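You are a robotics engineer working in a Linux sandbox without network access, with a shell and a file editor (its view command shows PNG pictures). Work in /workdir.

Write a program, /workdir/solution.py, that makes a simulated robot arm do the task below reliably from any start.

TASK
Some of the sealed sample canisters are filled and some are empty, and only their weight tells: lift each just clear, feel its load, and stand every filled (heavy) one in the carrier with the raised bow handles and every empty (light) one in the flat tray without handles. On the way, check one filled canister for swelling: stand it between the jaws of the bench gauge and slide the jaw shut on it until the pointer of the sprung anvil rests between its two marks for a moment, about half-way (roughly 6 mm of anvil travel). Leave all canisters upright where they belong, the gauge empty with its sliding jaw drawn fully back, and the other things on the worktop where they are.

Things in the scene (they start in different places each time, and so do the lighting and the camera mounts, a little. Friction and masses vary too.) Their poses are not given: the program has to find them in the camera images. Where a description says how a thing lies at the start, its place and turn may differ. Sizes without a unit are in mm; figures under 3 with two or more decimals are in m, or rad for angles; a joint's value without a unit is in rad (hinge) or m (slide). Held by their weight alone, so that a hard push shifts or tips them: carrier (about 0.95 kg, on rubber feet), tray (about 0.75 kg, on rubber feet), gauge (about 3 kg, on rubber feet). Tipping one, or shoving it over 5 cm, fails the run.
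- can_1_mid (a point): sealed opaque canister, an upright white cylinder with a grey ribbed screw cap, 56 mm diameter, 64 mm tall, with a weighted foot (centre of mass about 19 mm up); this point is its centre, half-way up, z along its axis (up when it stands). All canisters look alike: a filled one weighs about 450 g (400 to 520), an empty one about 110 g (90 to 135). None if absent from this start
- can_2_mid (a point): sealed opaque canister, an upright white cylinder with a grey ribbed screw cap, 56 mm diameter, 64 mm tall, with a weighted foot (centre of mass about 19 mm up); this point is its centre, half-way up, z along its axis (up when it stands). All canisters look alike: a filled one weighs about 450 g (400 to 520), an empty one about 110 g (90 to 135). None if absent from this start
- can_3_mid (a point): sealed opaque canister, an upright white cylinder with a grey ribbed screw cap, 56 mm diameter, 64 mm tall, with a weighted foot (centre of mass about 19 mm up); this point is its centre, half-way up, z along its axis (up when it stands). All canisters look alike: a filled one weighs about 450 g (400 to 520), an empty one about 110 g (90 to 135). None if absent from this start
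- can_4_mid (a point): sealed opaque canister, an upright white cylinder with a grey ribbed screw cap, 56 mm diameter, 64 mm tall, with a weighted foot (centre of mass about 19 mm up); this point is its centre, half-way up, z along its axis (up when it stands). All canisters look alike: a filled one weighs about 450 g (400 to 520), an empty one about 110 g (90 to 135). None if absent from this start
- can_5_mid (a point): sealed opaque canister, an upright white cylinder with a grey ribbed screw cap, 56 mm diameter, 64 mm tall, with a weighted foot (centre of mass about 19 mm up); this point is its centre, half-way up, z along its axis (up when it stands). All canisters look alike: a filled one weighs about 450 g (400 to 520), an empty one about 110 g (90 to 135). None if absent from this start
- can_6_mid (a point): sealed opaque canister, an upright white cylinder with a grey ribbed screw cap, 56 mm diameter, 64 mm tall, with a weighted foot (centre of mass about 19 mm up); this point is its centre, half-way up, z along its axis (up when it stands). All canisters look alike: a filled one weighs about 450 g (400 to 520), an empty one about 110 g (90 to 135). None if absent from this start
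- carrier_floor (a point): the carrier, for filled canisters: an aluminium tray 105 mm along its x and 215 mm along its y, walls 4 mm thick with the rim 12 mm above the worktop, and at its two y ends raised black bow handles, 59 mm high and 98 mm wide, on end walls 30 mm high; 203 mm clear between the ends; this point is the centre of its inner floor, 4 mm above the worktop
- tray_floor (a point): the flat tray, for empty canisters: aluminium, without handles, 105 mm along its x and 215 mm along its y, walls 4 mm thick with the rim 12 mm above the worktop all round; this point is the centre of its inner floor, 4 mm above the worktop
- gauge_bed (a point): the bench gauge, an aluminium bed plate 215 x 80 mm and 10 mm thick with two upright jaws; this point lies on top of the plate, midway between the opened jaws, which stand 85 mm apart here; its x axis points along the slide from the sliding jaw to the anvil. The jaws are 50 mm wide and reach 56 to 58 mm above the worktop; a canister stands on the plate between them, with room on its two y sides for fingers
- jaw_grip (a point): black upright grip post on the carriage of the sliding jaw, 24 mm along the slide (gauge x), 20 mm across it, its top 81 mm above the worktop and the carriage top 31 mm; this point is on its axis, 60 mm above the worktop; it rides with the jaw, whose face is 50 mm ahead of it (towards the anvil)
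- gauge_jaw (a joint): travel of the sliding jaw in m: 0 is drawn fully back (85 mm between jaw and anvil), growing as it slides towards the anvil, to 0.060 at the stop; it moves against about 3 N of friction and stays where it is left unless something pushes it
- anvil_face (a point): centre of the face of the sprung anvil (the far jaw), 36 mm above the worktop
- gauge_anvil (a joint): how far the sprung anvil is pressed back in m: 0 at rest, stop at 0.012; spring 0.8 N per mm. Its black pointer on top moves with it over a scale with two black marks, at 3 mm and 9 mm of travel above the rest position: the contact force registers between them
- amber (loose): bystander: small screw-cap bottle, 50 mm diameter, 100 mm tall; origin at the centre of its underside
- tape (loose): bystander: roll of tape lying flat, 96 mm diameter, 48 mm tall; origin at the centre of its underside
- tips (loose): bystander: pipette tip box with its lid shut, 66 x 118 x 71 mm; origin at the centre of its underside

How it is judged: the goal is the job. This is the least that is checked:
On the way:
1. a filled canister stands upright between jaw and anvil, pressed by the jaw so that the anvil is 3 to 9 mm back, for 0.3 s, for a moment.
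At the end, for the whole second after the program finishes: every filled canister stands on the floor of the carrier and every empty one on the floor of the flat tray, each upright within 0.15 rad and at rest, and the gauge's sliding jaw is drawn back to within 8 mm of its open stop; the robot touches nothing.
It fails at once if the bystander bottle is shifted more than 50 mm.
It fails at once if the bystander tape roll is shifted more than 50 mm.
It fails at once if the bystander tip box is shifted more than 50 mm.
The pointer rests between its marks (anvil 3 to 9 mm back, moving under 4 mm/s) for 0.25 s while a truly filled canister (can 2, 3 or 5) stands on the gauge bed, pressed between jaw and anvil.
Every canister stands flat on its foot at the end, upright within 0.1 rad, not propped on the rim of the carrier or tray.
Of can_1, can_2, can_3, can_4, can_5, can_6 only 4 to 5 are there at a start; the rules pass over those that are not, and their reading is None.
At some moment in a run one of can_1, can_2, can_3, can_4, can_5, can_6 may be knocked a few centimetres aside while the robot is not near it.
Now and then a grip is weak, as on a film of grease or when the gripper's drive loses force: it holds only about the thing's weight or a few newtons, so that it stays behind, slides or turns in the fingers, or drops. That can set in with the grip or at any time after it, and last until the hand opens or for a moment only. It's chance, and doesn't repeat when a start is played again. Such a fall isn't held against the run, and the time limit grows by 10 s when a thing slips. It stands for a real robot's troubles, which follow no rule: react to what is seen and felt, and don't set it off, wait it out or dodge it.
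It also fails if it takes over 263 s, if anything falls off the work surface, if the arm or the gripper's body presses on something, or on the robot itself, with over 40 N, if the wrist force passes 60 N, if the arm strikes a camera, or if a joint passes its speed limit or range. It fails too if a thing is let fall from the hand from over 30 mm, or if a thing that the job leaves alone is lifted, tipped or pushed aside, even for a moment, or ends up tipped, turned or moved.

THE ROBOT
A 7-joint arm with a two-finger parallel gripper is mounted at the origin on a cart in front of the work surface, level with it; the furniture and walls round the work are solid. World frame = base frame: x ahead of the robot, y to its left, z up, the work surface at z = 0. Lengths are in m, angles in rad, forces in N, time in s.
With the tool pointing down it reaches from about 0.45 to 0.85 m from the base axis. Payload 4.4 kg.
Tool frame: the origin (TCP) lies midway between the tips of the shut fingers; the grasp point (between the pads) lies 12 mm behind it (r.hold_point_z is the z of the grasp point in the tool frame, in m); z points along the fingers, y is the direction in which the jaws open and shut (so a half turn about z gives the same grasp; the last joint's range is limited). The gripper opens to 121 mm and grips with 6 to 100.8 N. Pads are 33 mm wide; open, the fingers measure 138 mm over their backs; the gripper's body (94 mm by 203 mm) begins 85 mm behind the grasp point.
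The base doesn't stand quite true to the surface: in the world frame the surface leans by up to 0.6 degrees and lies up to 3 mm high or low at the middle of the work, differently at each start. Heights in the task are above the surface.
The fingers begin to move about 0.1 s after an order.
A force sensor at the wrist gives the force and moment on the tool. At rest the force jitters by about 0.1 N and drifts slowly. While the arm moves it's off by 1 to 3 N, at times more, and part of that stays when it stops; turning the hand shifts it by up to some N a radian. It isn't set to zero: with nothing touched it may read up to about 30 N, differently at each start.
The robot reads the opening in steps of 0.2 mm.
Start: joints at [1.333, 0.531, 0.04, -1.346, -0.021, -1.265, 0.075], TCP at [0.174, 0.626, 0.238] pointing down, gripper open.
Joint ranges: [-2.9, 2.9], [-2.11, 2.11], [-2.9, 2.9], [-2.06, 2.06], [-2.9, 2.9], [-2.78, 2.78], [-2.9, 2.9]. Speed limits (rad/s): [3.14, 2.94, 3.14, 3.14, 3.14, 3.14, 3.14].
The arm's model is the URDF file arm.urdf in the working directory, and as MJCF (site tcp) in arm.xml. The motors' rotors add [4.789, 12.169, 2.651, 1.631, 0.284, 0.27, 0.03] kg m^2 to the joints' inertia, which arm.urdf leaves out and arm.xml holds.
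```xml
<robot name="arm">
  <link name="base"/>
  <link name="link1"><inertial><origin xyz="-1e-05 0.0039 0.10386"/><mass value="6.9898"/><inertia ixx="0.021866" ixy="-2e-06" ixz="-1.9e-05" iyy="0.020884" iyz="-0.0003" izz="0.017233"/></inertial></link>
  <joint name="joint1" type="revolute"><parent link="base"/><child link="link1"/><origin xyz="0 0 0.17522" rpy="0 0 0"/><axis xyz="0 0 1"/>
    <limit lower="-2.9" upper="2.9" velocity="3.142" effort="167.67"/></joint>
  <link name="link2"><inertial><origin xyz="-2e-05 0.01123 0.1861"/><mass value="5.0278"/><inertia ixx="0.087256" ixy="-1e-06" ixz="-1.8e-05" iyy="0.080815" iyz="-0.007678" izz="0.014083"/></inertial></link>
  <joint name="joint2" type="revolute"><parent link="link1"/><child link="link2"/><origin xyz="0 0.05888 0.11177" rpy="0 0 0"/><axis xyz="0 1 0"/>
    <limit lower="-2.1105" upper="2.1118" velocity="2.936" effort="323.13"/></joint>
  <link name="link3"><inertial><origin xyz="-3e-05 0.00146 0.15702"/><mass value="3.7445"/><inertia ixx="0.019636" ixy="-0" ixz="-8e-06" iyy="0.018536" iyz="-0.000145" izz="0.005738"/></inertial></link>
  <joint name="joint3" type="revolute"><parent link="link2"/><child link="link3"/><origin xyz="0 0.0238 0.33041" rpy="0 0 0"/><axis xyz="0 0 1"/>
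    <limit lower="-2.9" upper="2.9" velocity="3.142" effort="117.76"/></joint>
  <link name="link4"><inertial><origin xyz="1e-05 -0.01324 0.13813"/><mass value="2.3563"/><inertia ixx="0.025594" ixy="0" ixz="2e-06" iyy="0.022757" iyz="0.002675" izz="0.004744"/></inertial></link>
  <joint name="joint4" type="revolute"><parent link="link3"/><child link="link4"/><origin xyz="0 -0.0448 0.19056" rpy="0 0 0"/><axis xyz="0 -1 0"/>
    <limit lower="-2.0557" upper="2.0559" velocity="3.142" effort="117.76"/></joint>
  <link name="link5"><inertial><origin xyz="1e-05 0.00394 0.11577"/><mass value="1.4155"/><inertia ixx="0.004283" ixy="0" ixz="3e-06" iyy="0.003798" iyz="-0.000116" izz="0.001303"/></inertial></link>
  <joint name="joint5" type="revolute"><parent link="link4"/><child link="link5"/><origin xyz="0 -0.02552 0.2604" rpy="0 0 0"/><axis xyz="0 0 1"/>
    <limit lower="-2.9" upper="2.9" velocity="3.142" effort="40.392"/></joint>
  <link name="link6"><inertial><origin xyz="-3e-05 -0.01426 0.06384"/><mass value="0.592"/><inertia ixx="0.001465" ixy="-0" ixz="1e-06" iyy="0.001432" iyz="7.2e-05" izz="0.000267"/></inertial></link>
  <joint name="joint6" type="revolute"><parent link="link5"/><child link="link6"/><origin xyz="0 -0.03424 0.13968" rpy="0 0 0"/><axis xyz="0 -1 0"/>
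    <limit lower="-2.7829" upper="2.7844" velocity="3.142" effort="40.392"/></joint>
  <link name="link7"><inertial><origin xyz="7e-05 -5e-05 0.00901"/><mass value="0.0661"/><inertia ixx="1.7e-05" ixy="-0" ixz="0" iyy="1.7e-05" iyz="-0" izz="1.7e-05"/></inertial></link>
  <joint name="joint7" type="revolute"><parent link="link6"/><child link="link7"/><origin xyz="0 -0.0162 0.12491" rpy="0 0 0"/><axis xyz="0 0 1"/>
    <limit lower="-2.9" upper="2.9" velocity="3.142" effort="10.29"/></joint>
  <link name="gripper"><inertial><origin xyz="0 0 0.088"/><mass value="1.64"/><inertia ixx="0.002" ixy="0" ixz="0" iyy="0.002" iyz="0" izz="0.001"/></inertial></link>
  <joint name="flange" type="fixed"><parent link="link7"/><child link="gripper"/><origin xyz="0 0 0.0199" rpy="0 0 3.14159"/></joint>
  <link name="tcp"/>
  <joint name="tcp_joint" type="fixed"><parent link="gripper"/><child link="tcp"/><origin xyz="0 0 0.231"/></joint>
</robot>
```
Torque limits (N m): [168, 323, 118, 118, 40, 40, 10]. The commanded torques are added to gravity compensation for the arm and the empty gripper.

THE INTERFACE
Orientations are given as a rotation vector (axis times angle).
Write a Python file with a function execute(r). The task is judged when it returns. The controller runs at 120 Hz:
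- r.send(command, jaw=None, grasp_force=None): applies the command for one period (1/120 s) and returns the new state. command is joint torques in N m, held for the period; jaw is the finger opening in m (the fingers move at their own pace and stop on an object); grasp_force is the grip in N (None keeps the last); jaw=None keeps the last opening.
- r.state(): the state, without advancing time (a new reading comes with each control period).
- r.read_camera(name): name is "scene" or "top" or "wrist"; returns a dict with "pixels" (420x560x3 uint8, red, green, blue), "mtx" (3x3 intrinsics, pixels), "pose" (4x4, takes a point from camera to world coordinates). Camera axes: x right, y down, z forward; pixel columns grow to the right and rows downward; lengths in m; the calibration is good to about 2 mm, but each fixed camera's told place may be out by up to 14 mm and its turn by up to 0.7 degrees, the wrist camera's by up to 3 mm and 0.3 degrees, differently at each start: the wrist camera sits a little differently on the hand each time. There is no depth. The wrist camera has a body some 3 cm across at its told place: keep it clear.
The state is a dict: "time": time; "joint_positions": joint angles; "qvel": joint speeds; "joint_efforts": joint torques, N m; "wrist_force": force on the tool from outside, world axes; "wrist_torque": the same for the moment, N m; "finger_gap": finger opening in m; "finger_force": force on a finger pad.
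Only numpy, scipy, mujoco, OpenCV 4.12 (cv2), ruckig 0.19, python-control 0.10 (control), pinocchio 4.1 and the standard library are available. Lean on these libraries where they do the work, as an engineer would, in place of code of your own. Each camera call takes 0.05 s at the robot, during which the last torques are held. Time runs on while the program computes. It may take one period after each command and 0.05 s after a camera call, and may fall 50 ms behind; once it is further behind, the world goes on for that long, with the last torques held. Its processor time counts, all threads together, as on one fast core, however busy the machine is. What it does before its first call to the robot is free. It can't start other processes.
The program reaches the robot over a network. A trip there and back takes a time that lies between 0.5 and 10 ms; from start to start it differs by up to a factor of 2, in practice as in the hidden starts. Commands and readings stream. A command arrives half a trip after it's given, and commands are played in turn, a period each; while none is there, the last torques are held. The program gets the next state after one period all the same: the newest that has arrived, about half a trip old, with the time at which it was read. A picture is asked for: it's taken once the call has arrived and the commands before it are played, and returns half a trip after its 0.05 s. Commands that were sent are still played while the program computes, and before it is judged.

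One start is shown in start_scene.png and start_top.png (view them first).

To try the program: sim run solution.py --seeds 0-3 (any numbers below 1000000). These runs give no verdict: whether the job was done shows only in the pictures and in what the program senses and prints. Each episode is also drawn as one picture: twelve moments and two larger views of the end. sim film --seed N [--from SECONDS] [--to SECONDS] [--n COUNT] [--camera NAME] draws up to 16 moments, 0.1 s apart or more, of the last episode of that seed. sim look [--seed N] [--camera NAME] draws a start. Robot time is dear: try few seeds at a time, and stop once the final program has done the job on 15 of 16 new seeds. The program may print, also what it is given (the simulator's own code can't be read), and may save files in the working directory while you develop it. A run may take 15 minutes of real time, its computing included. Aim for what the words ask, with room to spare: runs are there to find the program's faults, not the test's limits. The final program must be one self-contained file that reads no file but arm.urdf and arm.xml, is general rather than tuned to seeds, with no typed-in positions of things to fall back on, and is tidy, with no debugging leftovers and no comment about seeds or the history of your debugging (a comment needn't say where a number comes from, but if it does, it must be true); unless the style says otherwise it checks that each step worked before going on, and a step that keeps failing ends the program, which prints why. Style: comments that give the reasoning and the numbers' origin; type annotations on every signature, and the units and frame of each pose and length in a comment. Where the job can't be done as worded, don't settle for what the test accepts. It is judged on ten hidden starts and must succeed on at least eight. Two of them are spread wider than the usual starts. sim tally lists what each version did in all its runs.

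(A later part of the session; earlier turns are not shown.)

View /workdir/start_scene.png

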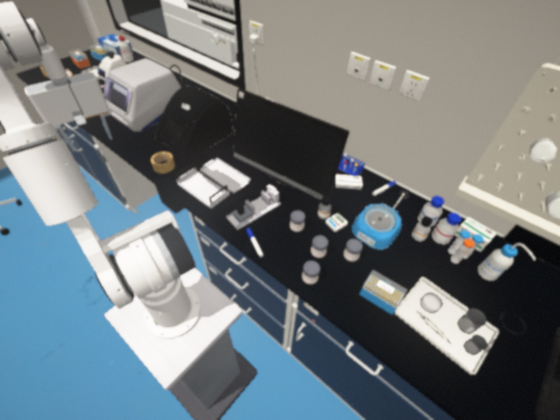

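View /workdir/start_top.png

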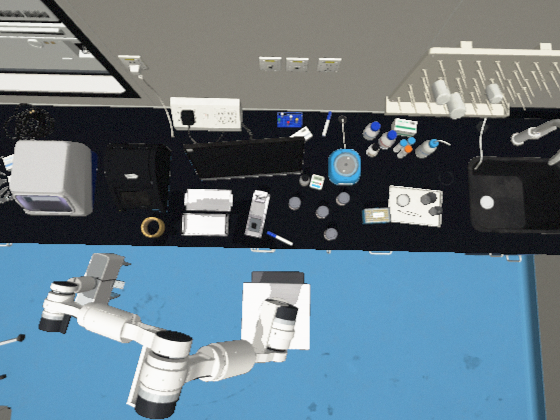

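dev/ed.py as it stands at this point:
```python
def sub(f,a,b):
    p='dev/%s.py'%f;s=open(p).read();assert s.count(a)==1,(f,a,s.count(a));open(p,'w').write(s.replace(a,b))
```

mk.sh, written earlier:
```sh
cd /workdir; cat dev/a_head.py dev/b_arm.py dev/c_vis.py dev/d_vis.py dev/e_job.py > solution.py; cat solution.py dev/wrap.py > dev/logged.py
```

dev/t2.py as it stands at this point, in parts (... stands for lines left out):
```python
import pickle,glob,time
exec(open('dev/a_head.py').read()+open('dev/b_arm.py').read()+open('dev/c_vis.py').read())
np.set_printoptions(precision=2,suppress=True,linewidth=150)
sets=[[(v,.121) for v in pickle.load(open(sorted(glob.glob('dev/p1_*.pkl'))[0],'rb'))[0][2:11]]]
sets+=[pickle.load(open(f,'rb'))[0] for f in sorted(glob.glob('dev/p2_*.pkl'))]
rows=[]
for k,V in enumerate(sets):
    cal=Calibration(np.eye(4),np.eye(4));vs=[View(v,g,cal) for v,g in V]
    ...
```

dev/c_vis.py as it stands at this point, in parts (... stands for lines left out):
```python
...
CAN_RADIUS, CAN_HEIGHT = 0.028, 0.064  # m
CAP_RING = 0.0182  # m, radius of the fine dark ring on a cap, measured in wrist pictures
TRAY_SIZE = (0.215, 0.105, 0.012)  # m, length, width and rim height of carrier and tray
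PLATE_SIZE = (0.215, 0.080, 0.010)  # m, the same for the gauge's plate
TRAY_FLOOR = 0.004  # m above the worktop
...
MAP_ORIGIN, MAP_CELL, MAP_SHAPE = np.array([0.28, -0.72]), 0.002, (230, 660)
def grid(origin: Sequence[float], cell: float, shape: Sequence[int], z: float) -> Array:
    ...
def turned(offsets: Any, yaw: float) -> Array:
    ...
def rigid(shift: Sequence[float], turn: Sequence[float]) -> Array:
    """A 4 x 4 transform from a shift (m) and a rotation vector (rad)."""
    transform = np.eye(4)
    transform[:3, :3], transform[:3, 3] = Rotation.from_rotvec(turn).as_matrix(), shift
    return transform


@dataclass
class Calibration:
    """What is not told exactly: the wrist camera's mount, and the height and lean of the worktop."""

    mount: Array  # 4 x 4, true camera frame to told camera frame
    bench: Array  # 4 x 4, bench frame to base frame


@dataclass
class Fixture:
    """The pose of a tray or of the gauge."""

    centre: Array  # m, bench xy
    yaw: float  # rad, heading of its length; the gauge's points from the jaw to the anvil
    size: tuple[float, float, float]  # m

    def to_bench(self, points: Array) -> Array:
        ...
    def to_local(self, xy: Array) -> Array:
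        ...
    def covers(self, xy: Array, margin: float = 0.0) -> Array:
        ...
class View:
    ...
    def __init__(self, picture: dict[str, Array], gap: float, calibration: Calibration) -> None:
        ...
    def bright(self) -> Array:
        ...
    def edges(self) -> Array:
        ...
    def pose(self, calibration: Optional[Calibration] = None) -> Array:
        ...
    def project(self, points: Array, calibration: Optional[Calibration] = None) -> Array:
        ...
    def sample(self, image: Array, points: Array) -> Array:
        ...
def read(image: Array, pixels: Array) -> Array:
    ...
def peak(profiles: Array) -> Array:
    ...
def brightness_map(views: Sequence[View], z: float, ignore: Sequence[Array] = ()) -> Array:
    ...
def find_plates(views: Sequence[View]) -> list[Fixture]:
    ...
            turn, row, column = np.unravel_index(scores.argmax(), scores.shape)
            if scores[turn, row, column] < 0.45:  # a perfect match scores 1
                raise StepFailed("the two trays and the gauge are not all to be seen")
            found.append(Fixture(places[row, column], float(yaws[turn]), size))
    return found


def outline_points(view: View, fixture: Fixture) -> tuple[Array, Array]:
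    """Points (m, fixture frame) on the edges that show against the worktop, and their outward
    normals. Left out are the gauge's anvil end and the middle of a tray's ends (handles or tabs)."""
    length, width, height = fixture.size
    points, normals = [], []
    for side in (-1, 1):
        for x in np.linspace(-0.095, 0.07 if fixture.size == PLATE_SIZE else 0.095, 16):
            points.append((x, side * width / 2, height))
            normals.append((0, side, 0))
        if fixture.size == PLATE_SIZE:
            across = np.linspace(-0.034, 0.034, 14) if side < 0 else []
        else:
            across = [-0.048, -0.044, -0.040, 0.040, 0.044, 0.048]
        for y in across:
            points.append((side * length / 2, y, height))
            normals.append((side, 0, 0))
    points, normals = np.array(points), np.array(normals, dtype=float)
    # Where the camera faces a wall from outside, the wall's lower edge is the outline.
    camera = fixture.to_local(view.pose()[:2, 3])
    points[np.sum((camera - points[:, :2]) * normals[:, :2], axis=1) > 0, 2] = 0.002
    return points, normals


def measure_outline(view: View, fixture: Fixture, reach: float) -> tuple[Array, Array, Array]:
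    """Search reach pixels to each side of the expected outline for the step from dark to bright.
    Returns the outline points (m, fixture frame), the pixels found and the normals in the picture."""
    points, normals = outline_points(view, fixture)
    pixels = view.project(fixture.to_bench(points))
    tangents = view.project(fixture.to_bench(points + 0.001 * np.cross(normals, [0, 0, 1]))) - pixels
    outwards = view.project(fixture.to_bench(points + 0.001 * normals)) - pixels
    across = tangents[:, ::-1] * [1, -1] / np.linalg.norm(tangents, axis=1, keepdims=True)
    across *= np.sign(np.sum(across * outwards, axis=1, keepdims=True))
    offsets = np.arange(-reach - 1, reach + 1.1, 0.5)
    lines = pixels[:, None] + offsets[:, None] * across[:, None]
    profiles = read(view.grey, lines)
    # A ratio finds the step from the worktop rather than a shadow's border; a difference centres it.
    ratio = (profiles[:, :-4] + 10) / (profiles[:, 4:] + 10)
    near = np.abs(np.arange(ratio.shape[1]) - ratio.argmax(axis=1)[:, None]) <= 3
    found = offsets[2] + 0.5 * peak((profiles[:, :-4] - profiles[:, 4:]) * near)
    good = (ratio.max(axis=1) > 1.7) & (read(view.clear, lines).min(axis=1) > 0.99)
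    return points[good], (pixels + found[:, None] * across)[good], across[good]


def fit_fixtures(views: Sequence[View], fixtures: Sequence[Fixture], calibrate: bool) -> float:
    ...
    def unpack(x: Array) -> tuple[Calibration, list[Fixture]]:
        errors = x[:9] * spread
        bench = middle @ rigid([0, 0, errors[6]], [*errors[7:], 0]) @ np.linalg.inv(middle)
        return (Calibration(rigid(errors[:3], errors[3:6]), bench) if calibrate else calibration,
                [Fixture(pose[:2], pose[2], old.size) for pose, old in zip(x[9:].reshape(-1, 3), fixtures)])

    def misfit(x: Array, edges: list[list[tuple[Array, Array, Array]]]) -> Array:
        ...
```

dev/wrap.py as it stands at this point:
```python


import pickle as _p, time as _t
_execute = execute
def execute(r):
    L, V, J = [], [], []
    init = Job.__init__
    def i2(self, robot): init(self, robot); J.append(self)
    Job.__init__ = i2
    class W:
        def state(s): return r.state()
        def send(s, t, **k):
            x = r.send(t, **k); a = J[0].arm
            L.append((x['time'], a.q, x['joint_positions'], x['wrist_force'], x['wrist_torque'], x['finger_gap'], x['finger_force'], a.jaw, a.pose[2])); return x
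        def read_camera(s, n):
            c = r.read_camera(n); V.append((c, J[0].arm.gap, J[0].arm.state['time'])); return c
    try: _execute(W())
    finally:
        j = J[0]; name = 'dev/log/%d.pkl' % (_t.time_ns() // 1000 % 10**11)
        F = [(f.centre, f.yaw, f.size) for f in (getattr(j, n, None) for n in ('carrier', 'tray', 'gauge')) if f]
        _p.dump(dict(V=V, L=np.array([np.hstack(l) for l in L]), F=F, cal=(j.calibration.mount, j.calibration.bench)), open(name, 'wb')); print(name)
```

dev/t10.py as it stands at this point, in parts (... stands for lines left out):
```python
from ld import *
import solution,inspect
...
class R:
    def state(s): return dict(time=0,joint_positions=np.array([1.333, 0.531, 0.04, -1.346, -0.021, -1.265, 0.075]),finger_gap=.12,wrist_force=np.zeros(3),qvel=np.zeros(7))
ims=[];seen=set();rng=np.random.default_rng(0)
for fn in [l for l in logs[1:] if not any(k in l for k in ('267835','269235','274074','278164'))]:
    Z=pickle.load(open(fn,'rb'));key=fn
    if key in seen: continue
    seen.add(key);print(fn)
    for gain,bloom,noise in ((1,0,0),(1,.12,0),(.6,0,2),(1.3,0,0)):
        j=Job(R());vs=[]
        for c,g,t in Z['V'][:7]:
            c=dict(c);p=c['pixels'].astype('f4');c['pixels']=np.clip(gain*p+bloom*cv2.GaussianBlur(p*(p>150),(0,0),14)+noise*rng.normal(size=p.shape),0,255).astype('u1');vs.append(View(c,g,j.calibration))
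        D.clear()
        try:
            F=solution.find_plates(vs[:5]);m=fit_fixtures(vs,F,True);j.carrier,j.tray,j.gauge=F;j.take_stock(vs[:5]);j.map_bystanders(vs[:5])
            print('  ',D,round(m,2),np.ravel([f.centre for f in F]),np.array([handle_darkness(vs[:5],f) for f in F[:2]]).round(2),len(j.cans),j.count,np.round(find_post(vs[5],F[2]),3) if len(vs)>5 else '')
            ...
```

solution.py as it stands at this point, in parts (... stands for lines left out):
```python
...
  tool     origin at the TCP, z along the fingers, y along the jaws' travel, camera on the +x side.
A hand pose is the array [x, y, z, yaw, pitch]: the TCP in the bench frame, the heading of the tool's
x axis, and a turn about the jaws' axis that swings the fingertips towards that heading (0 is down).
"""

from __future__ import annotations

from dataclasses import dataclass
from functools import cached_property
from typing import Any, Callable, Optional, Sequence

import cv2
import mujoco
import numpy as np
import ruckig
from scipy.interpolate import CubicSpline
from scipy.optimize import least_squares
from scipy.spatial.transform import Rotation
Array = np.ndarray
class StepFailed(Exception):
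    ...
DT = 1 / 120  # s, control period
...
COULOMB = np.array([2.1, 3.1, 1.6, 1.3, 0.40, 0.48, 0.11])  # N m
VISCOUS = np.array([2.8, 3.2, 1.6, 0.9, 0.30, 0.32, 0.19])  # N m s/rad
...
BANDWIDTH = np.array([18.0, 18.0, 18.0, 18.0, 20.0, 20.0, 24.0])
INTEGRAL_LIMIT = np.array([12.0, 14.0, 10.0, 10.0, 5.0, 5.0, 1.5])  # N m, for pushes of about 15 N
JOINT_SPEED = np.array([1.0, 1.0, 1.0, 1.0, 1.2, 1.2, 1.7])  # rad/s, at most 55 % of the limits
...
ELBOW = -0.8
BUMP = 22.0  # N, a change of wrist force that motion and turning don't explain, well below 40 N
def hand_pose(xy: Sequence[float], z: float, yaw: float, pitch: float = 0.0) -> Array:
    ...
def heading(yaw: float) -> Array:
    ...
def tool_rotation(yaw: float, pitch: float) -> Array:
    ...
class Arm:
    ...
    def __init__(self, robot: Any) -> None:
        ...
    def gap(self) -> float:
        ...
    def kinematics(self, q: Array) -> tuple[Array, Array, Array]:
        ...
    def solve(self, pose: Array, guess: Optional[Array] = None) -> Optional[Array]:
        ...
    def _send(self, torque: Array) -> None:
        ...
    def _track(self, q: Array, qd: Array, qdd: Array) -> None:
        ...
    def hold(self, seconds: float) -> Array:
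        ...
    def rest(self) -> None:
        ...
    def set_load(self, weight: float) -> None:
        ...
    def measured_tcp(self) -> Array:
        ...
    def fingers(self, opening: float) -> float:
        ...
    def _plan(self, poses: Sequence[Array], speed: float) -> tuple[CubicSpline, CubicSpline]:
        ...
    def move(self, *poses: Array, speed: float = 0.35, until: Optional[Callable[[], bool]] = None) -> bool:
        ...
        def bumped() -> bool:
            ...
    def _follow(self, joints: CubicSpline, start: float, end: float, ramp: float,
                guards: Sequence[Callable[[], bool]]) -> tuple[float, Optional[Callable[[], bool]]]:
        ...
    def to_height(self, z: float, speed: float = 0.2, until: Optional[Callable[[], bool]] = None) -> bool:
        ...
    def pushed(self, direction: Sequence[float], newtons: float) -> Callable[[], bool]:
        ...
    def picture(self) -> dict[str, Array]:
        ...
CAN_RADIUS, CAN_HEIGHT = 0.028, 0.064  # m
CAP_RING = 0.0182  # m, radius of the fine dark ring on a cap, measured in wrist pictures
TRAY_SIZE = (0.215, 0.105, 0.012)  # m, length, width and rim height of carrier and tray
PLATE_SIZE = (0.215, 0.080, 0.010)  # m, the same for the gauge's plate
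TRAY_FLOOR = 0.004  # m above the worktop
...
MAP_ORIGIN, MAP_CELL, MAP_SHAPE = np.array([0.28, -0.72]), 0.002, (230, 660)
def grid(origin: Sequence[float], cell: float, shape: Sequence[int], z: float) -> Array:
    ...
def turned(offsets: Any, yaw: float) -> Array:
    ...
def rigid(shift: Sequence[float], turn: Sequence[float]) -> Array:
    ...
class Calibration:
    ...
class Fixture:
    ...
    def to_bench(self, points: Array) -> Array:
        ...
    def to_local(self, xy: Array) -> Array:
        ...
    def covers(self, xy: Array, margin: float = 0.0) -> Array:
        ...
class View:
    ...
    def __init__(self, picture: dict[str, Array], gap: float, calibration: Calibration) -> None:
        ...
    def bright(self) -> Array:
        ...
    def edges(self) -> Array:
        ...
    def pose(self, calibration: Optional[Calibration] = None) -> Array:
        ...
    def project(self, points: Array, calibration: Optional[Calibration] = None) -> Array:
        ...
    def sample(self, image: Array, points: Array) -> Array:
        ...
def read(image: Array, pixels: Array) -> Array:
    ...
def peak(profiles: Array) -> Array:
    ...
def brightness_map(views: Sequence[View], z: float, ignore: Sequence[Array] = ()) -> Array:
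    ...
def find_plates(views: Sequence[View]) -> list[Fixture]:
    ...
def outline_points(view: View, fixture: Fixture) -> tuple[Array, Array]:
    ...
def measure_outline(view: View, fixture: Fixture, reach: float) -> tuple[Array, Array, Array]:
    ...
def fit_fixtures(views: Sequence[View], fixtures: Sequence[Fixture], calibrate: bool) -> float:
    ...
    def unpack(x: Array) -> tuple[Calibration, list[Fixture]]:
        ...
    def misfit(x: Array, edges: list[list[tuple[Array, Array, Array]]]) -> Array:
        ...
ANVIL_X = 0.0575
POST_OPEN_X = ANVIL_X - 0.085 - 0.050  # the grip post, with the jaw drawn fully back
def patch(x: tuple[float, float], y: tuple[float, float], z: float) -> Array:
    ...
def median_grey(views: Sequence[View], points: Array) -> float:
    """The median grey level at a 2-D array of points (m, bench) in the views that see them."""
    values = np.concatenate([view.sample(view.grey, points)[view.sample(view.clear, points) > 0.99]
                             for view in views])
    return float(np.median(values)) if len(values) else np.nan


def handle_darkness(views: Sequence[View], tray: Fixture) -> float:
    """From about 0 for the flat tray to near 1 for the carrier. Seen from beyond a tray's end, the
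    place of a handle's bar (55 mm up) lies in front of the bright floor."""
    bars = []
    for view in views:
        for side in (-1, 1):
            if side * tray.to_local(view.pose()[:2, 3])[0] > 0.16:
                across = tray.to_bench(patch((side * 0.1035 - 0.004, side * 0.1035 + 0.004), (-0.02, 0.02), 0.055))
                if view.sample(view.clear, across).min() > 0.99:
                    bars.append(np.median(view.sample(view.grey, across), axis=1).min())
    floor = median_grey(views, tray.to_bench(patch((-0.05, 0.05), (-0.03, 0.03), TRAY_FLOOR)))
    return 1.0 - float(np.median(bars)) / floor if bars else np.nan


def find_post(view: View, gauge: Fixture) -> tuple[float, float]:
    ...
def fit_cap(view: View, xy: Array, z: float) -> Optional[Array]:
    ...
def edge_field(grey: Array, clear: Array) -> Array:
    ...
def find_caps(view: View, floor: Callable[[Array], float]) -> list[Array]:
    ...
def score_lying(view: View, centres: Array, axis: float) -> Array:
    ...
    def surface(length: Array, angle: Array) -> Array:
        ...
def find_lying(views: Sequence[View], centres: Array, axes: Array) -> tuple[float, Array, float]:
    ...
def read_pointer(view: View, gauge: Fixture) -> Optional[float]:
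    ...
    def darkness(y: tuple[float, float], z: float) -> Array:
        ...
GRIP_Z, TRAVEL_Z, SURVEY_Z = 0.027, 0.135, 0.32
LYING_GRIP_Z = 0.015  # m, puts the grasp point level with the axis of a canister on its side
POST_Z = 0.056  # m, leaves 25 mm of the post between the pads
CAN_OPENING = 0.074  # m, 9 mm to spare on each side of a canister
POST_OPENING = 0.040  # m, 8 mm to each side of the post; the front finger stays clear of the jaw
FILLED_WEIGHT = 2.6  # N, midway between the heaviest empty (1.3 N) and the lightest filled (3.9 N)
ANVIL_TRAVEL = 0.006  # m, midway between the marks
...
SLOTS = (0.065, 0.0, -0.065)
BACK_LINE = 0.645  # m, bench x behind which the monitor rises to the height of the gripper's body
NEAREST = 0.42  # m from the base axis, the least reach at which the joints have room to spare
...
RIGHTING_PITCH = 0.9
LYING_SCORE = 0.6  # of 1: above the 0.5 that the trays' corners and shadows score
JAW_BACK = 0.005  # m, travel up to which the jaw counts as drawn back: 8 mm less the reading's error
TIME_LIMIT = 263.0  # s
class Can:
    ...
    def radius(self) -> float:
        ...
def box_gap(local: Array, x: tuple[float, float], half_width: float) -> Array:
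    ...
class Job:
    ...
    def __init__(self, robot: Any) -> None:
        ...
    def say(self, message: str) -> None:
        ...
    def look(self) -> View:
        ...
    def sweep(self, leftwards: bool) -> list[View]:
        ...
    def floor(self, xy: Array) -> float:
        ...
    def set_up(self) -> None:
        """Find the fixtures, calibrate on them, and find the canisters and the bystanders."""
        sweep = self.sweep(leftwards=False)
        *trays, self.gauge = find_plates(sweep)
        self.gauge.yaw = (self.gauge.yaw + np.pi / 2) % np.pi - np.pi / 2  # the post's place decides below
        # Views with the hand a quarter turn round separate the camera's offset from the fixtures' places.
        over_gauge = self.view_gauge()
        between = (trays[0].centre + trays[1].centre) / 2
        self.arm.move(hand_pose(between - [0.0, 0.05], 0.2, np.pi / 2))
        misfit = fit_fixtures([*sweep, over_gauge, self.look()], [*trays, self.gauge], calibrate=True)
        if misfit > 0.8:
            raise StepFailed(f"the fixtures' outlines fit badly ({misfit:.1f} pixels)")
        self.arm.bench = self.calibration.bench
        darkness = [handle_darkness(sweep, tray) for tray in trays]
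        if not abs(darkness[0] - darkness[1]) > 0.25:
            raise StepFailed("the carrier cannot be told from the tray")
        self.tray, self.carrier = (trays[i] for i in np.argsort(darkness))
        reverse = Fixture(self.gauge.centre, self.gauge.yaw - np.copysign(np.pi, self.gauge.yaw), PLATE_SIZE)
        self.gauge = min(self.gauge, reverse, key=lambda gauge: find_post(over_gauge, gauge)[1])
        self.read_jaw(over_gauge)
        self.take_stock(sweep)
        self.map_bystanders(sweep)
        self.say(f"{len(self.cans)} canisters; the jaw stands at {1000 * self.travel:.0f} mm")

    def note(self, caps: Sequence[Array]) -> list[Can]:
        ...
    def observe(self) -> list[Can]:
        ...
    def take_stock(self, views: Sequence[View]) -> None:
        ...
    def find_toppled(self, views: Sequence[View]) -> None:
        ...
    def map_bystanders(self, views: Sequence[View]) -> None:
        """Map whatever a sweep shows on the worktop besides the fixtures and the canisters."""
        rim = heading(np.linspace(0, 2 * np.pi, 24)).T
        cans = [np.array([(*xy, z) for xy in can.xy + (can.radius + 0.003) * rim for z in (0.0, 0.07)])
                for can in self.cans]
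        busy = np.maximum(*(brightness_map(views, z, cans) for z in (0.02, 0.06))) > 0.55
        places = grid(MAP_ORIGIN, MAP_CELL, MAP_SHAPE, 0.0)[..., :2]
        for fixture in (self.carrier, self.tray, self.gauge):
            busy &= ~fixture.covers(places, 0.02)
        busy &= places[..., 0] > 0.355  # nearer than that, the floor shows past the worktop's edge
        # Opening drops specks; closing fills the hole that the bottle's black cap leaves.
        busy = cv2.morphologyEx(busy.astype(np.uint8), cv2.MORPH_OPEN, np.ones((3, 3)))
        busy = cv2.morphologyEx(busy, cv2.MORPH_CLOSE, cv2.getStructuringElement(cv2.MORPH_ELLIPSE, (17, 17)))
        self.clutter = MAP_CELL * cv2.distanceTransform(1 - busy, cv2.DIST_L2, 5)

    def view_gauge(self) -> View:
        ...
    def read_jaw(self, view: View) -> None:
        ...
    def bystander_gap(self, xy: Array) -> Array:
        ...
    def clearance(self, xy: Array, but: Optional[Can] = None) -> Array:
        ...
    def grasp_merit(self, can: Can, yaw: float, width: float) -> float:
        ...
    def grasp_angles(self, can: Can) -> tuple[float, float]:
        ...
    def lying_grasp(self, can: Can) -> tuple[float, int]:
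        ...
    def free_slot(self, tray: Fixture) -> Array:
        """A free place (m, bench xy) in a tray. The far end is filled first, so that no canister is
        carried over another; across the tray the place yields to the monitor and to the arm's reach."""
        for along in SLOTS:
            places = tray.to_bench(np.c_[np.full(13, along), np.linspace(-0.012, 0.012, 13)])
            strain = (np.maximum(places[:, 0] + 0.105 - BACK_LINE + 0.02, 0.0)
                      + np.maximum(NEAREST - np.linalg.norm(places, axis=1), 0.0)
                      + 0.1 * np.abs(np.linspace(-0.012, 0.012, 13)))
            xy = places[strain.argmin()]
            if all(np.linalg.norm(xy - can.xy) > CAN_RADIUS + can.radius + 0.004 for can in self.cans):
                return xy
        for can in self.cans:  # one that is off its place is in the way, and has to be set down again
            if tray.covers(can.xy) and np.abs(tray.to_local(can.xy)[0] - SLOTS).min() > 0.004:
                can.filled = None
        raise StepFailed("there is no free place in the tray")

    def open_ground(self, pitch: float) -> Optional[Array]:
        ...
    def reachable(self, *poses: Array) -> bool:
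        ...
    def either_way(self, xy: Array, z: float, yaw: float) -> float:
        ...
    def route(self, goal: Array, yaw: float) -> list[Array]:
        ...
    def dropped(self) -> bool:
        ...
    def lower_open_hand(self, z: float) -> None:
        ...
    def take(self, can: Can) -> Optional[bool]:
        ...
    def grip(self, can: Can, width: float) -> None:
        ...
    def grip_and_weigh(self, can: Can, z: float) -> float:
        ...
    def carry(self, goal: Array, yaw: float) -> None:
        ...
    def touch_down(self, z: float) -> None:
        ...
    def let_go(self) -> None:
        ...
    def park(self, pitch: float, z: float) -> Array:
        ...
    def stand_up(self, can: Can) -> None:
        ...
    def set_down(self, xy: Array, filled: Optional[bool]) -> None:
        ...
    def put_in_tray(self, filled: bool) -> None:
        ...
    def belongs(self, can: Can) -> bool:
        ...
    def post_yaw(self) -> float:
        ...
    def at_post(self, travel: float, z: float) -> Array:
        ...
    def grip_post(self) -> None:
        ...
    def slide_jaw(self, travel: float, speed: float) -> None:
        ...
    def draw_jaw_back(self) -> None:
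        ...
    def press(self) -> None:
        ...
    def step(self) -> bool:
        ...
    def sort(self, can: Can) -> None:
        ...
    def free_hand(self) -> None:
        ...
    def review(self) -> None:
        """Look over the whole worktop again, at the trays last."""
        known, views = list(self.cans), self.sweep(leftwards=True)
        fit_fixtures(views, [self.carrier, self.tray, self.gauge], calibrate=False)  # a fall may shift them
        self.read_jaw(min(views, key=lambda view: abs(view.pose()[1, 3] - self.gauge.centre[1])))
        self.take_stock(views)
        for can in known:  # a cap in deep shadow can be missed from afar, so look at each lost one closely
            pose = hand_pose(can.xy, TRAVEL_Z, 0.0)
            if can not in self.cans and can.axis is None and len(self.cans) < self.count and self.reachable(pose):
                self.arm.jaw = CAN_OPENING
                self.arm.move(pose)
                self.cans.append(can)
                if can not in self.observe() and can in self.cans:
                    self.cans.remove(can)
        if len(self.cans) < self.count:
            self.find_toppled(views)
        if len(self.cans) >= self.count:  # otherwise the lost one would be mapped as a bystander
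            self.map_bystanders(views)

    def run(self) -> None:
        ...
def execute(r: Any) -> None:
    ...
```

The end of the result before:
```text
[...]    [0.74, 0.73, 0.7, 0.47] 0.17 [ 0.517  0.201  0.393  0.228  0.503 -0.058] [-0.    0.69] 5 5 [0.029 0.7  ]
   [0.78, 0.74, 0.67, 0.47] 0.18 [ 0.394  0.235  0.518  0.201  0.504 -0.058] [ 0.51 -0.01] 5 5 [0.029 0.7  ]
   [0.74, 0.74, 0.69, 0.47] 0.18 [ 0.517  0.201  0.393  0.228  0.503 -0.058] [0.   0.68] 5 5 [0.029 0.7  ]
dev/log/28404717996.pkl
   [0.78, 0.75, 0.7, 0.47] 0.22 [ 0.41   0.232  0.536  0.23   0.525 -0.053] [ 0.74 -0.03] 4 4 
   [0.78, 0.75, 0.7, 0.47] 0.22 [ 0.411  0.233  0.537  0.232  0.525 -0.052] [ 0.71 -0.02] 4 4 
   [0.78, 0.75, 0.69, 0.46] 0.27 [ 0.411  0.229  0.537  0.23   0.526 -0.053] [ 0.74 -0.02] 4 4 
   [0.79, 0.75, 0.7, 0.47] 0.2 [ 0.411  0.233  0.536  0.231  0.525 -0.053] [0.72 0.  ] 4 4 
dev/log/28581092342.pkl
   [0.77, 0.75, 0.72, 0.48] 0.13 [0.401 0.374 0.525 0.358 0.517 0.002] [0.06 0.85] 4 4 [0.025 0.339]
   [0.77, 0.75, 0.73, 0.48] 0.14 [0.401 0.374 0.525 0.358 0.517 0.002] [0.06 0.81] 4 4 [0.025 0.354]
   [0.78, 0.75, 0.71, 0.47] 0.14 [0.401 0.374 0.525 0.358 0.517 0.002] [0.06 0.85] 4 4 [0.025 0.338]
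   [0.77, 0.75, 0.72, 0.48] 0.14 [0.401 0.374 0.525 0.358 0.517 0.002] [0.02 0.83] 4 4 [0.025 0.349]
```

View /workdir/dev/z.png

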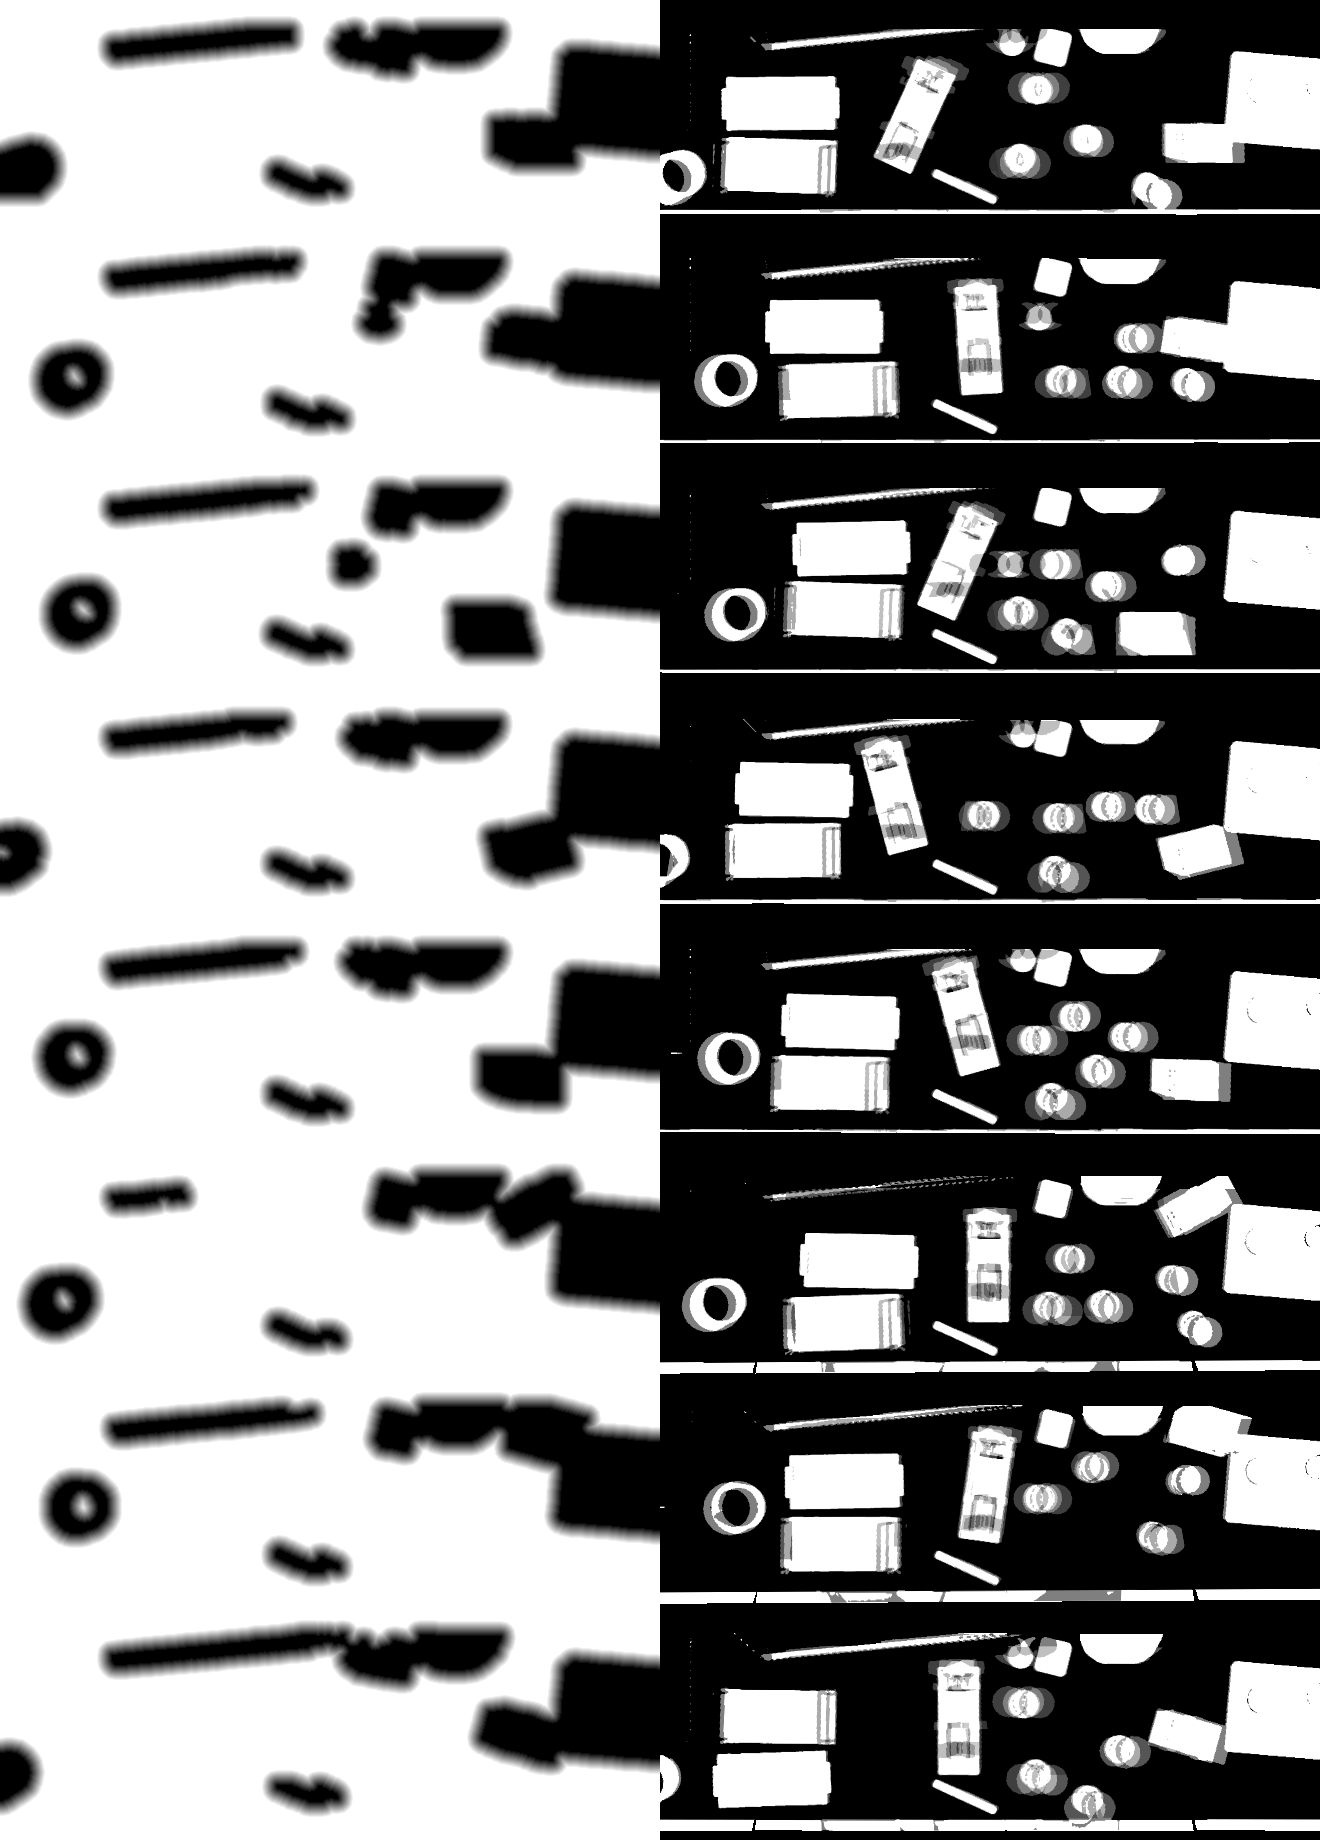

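```bash
cd /workdir; python - <<'E'
import sys;sys.path.insert(0,'dev')
from ed import sub
s=open('dev/c_vis.py').read()
a=s.index('def outline_points');b=s.index('def measure_outline')
s=s[:a]+'''def outline_points(view: View, fixture: Fixture) -> tuple[Array, Array]:
    """Points (m, fixture frame) on the edges that show against the worktop, and their outward normals.
    A wall's top edge is the outline, or its lower edge where the camera faces it from outside."""
    length, width, height = fixture.size
    camera, camera_z = fixture.to_local(view.pose()[:2, 3]), view.pose()[2, 3]
    points, normals = [], []
    for side in (-1, 1):
        # The gauge's anvil block overhangs the last part of its sides and its far end.
        for x in np.linspace(-0.095, 0.07 if fixture.size == PLATE_SIZE else 0.095, 16):
            points.append((x, side * width / 2, 0.002 if side * camera[1] > width / 2 else height))
            normals.append((0, side, 0))
        slant = (side * camera[0] - length / 2) / camera_z  # positive from outside
        top, across = height, np.linspace(-0.034, 0.034, 12)
        if fixture.handles:
            # The bar, 25 mm above the end wall, hides that wall's edge unless seen at a slant.
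            top, across = 0.030, across if slant > 0.1 or slant < -0.27 else []
        elif fixture.size == TRAY_SIZE:
            across = [-0.048, -0.044, -0.040, 0.040, 0.044, 0.048]  # beside the tab in the middle
        elif side > 0:
            across = []
        for y in across:
            points.append((side * length / 2, y, 0.002 if slant > 0 else top))
            normals.append((side, 0, 0))
    return np.array(points), np.array(normals, dtype=float)


'''+s[b:]
open('dev/c_vis.py','w').write(s)
sub('c_vis','''    size: tuple[float, float, float]  # m
''','''    size: tuple[float, float, float]  # m
    handles: bool = False
''')
sub('c_vis','''[Fixture(pose[:2], pose[2], old.size) for pose, old in zip(x[9:].reshape(-1, 3), fixtures)])''','''[replace(old, centre=pose[:2], yaw=pose[2]) for pose, old in zip(x[9:].reshape(-1, 3), fixtures)])''')
sub('a_head','import dataclass','import dataclass, replace')
sub('d_vis','''[0] > 0.16:
                across = tray.to_bench(patch((side * 0.1035 - 0.004, side * 0.1035 + 0.004), (-0.02, 0.02), 0.055))
''','''[0] > 0.2:
                across = tray.to_bench(patch((0.093, 0.108), (-0.02, 0.02), 0.055) * [side, 1, 1])
''')
sub('e_job','''        darkness = [handle_darkness(sweep, tray) for tray in trays]
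        if not abs(darkness[0] - darkness[1]) > 0.25:
            raise StepFailed("the carrier cannot be told from the tray")
        self.tray, self.carrier = (trays[i] for i in np.argsort(darkness))
''','')
sub('e_job','''        # Views with the hand a quarter''','''        darkness = [handle_darkness(sweep, tray) for tray in trays]
        if not abs(darkness[0] - darkness[1]) > 0.25:
            raise StepFailed("the carrier cannot be told from the tray")
        self.tray, self.carrier = (trays[i] for i in np.argsort(darkness))
        self.carrier.handles = True
        # Views with the hand a quarter''')
sub('e_job','''        reverse = Fixture(self.gauge.centre, self.gauge.yaw - np.copysign(np.pi, self.gauge.yaw), PLATE_SIZE)
        self.gauge = min(self.gauge, reverse, key=lambda gauge: find_post(over_gauge, gauge)[1])
''','')
sub('e_job','''        self.gauge.yaw = (self.gauge.yaw + np.pi / 2) % np.pi - np.pi / 2  # the post's place decides below
''','''        # The gauge's plate looks the same both ways round, so its post decides.
        reverse = replace(self.gauge, yaw=self.gauge.yaw - np.copysign(np.pi, self.gauge.yaw))
        nearest = nearest_view(sweep, self.gauge)
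        self.gauge = min(self.gauge, reverse, key=lambda gauge: find_post(nearest, gauge)[1])
''')
sub('e_job','self.read_jaw(min(views, key=lambda view: abs(view.pose()[1, 3] - self.gauge.centre[1])))','self.read_jaw(nearest_view(views, self.gauge))')
sub('d_vis','def handle_darkness(','''def nearest_view(views: Sequence[View], fixture: Fixture) -> View:
    """The view taken most nearly above a fixture."""
    return min(views, key=lambda view: np.linalg.norm(view.pose()[:2, 3] - fixture.centre))


def handle_darkness(''')
sub('e_job','(0.02, 0.06))) > 0.55','(0.02, 0.06))) > 0.45')
sub('e_job','''        for along in SLOTS:
            places = tray.to_bench(np.c_[np.full(13, along), np.linspace(-0.012, 0.012, 13)])
            strain = (np.maximum(places[:, 0] + 0.105 - BACK_LINE + 0.02, 0.0)
                      + np.maximum(NEAREST - np.linalg.norm(places, axis=1), 0.0)
                      + 0.1 * np.abs(np.linspace(-0.012, 0.012, 13)))
''','''        across = np.linspace(-0.015, 0.015, 16)  # m, leaves 5 mm to the walls
        for along in SLOTS:
            places = tray.to_bench(np.c_[np.full_like(across, along), across])
            strain = (np.maximum(places[:, 0] + 0.11 - BACK_LINE, 0.0)  # the body reaches 0.11 m to the side
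                      + np.maximum(NEAREST - np.linalg.norm(places, axis=1), 0.0) + 0.1 * np.abs(across))
''')
sub('wrap','(f.centre, f.yaw, f.size)','(f.centre, f.yaw, f.size, f.handles)')
s=open('dev/t10.py').read()
s=s.replace("m=fit_fixtures","hd=np.array([handle_darkness(vs[:5],f) for f in F[:2]]);F[hd.argmax()].handles=True;F[:2]=[F[hd.argmax()],F[hd.argmin()]];nv=nearest_view(vs[:5],F[2]);pp=[find_post(nv,replace(F[2],yaw=F[2].yaw+a))[1] for a in (0,np.pi)];m=fit_fixtures").replace("np.ravel([f.centre for f in F]),np.array([handle_darkness(vs[:5],f) for f in F[:2]]).round(2)","np.ravel([f.centre for f in F])*1e3,hd.round(2),np.round(pp,2)").replace("print('  ',D,round(m,2)","np.set_printoptions(precision=2);print('  ',round(m,2)")
open('dev/t10.py','w').write(s)
E
sh dev/mk.sh; python dev/t10.py
```

View /workdir/dev/z.png

```text
dev/log/26442340099.pkl
   0.16 [407.94 357.08 531.72 357.13 506.22  89.87] [0.83 0.  ] [0.38 0.62] 4 4 [0.01 0.36]
   0.16 [407.93 357.07 531.71 357.13 506.21  89.88] [0.79 0.  ] [0.38 0.64] 4 4 [0.01 0.36]
   0.16 [407.91 357.07 531.7  357.14 506.21  89.88] [0.83 0.01] [0.38 0.62] 4 4 [0.01 0.36]
   0.16 [407.94 357.04 531.7  357.11 506.17  89.9 ] [0.81 0.  ] [0.38 0.62] 4 4 [0.01 0.36]
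dev/log/26448882332.pkl
   0.14 [418.9  237.64 545.25 269.82 518.78 -38.09] [0.   0.82] [0.4  0.66] 4 4 [0.03 0.45]
   0.14 [418.9  237.64 545.25 269.82 518.78 -38.1 ] [0.01 0.79] [0.43 0.67] 4 4 [0.03 0.45]
   0.14 [418.86 237.63 545.2  269.81 518.73 -38.1 ] [0.   0.83] [0.4  0.65] 4 4 [0.03 0.45]
   0.14 [418.95 237.61 545.19 269.82 518.72 -38.08] [0.   0.81] [0.41 0.66] 4 4 [0.03 0.45]
dev/log/26476593463.pkl
   0.14 [439.39 228.54 561.5  215.89 532.22   4.19] [-0.01  0.92] [0.34 0.63] 5 5 [0.03 0.33]
   0.14 [439.42 228.53 561.54 215.89 532.23   4.16] [-0.01  0.87] [0.36 0.65] 5 5 [0.03 0.34]
   0.14 [439.38 228.52 561.5  215.88 532.21   4.17] [-0.01  0.93] [0.34 0.63] 5 5 [0.03 0.33]
   0.14 [439.42 228.54 561.51 215.94 532.19   4.25] [0.92 0.  ] [0.34 0.63] 5 5 [0.03 0.33]
dev/log/26555527992.pkl
   0.2 [418.21 347.88 539.37 330.18 523.48 130.13] [0.   0.87] [0.36 0.59] 5 5 [0.01 0.32]
   0.19 [418.22 347.89 539.37 330.19 523.48 130.13] [0.01 0.83] [0.38 0.61] 5 5 [0.01 0.32]
   0.18 [418.23 347.85 539.38 330.19 523.48 130.11] [0.88 0.  ] [0.36 0.59] 5 5 [0.01 0.32]
   0.19 [418.13 348.25 539.25 330.22 523.29 130.19] [0.   0.86] [0.36 0.6 ] 5 5 [0.01 0.32]
dev/log/26678301749.pkl
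   0.14 [412.8  254.72 534.88 237.73 541.06 -12.6 ] [ 0.87 -0.01] [0.32 0.58] 5 5 [0.03 0.41]
   0.14 [412.8  254.72 534.88 237.72 541.05 -12.6 ] [0.84 0.  ] [0.32 0.59] 5 5 [0.03 0.41]
   0.14 [412.81 254.75 534.87 237.74 541.07 -12.59] [ 0.87 -0.01] [0.32 0.58] 5 5 [0.03 0.41]
   0.14 [412.8  254.71 534.88 237.72 540.95 -12.57] [0.86 0.  ] [0.32 0.58] 5 5 [0.03 0.42]
dev/log/28385259531.pkl
   0.19 [392.47 228.53 516.32 200.87 502.43 -57.7 ] [0.72 0.  ] [0.43 0.65] 5 5 [0.03 0.7 ]
   0.18 [393.04 228.82 516.84 201.06 502.92 -57.46] [0.02 0.7 ] [0.44 0.66] 5 5 [0.03 0.7 ]
   0.18 [393.2  228.72 517.01 200.93 503.11 -57.64] [0.72 0.  ] [0.42 0.65] 5 5 [0.03 0.7 ]
   0.17 [392.57 228.91 516.27 201.24 502.25 -57.36] [0.   0.68] [0.42 0.65] 5 5 [0.03 0.7 ]
dev/log/28404717996.pkl
   0.2 [410.3  235.53 535.93 232.02 524.66 -51.87] [ 0.74 -0.03] [0.31 0.6 ] 4 4 
   0.2 [409.98 235.11 535.63 231.55 524.44 -52.22] [ 0.71 -0.01] [0.31 0.62] 4 4 
   0.22 [410.01 234.97 535.66 231.49 524.48 -52.33] [ 0.74 -0.01] [0.31 0.6 ] 4 4 
   0.14 [410.52 236.73 536.07 233.1  524.46 -50.73] [0.71 0.  ] [0.31 0.61] 4 4 
dev/log/28581092342.pkl
   0.13 [525.33 357.94 400.58 374.45 517.49   1.74] [0.14 0.83] [0.33 0.6 ] 4 4 [0.03 0.34]
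   0.13 [525.31 357.95 400.59 374.46 517.48   1.72] [0.14 0.82] [0.34 0.61] 4 4 [0.03 0.35]
   0.13 [525.32 357.93 400.56 374.46 517.48   1.73] [0.14 0.83] [0.33 0.6 ] 4 4 [0.03 0.34]
   0.14 [525.3  357.92 400.57 374.4  517.35   1.72] [0.11 0.85] [0.33 0.61] 4 4 [0.03 0.35]
```

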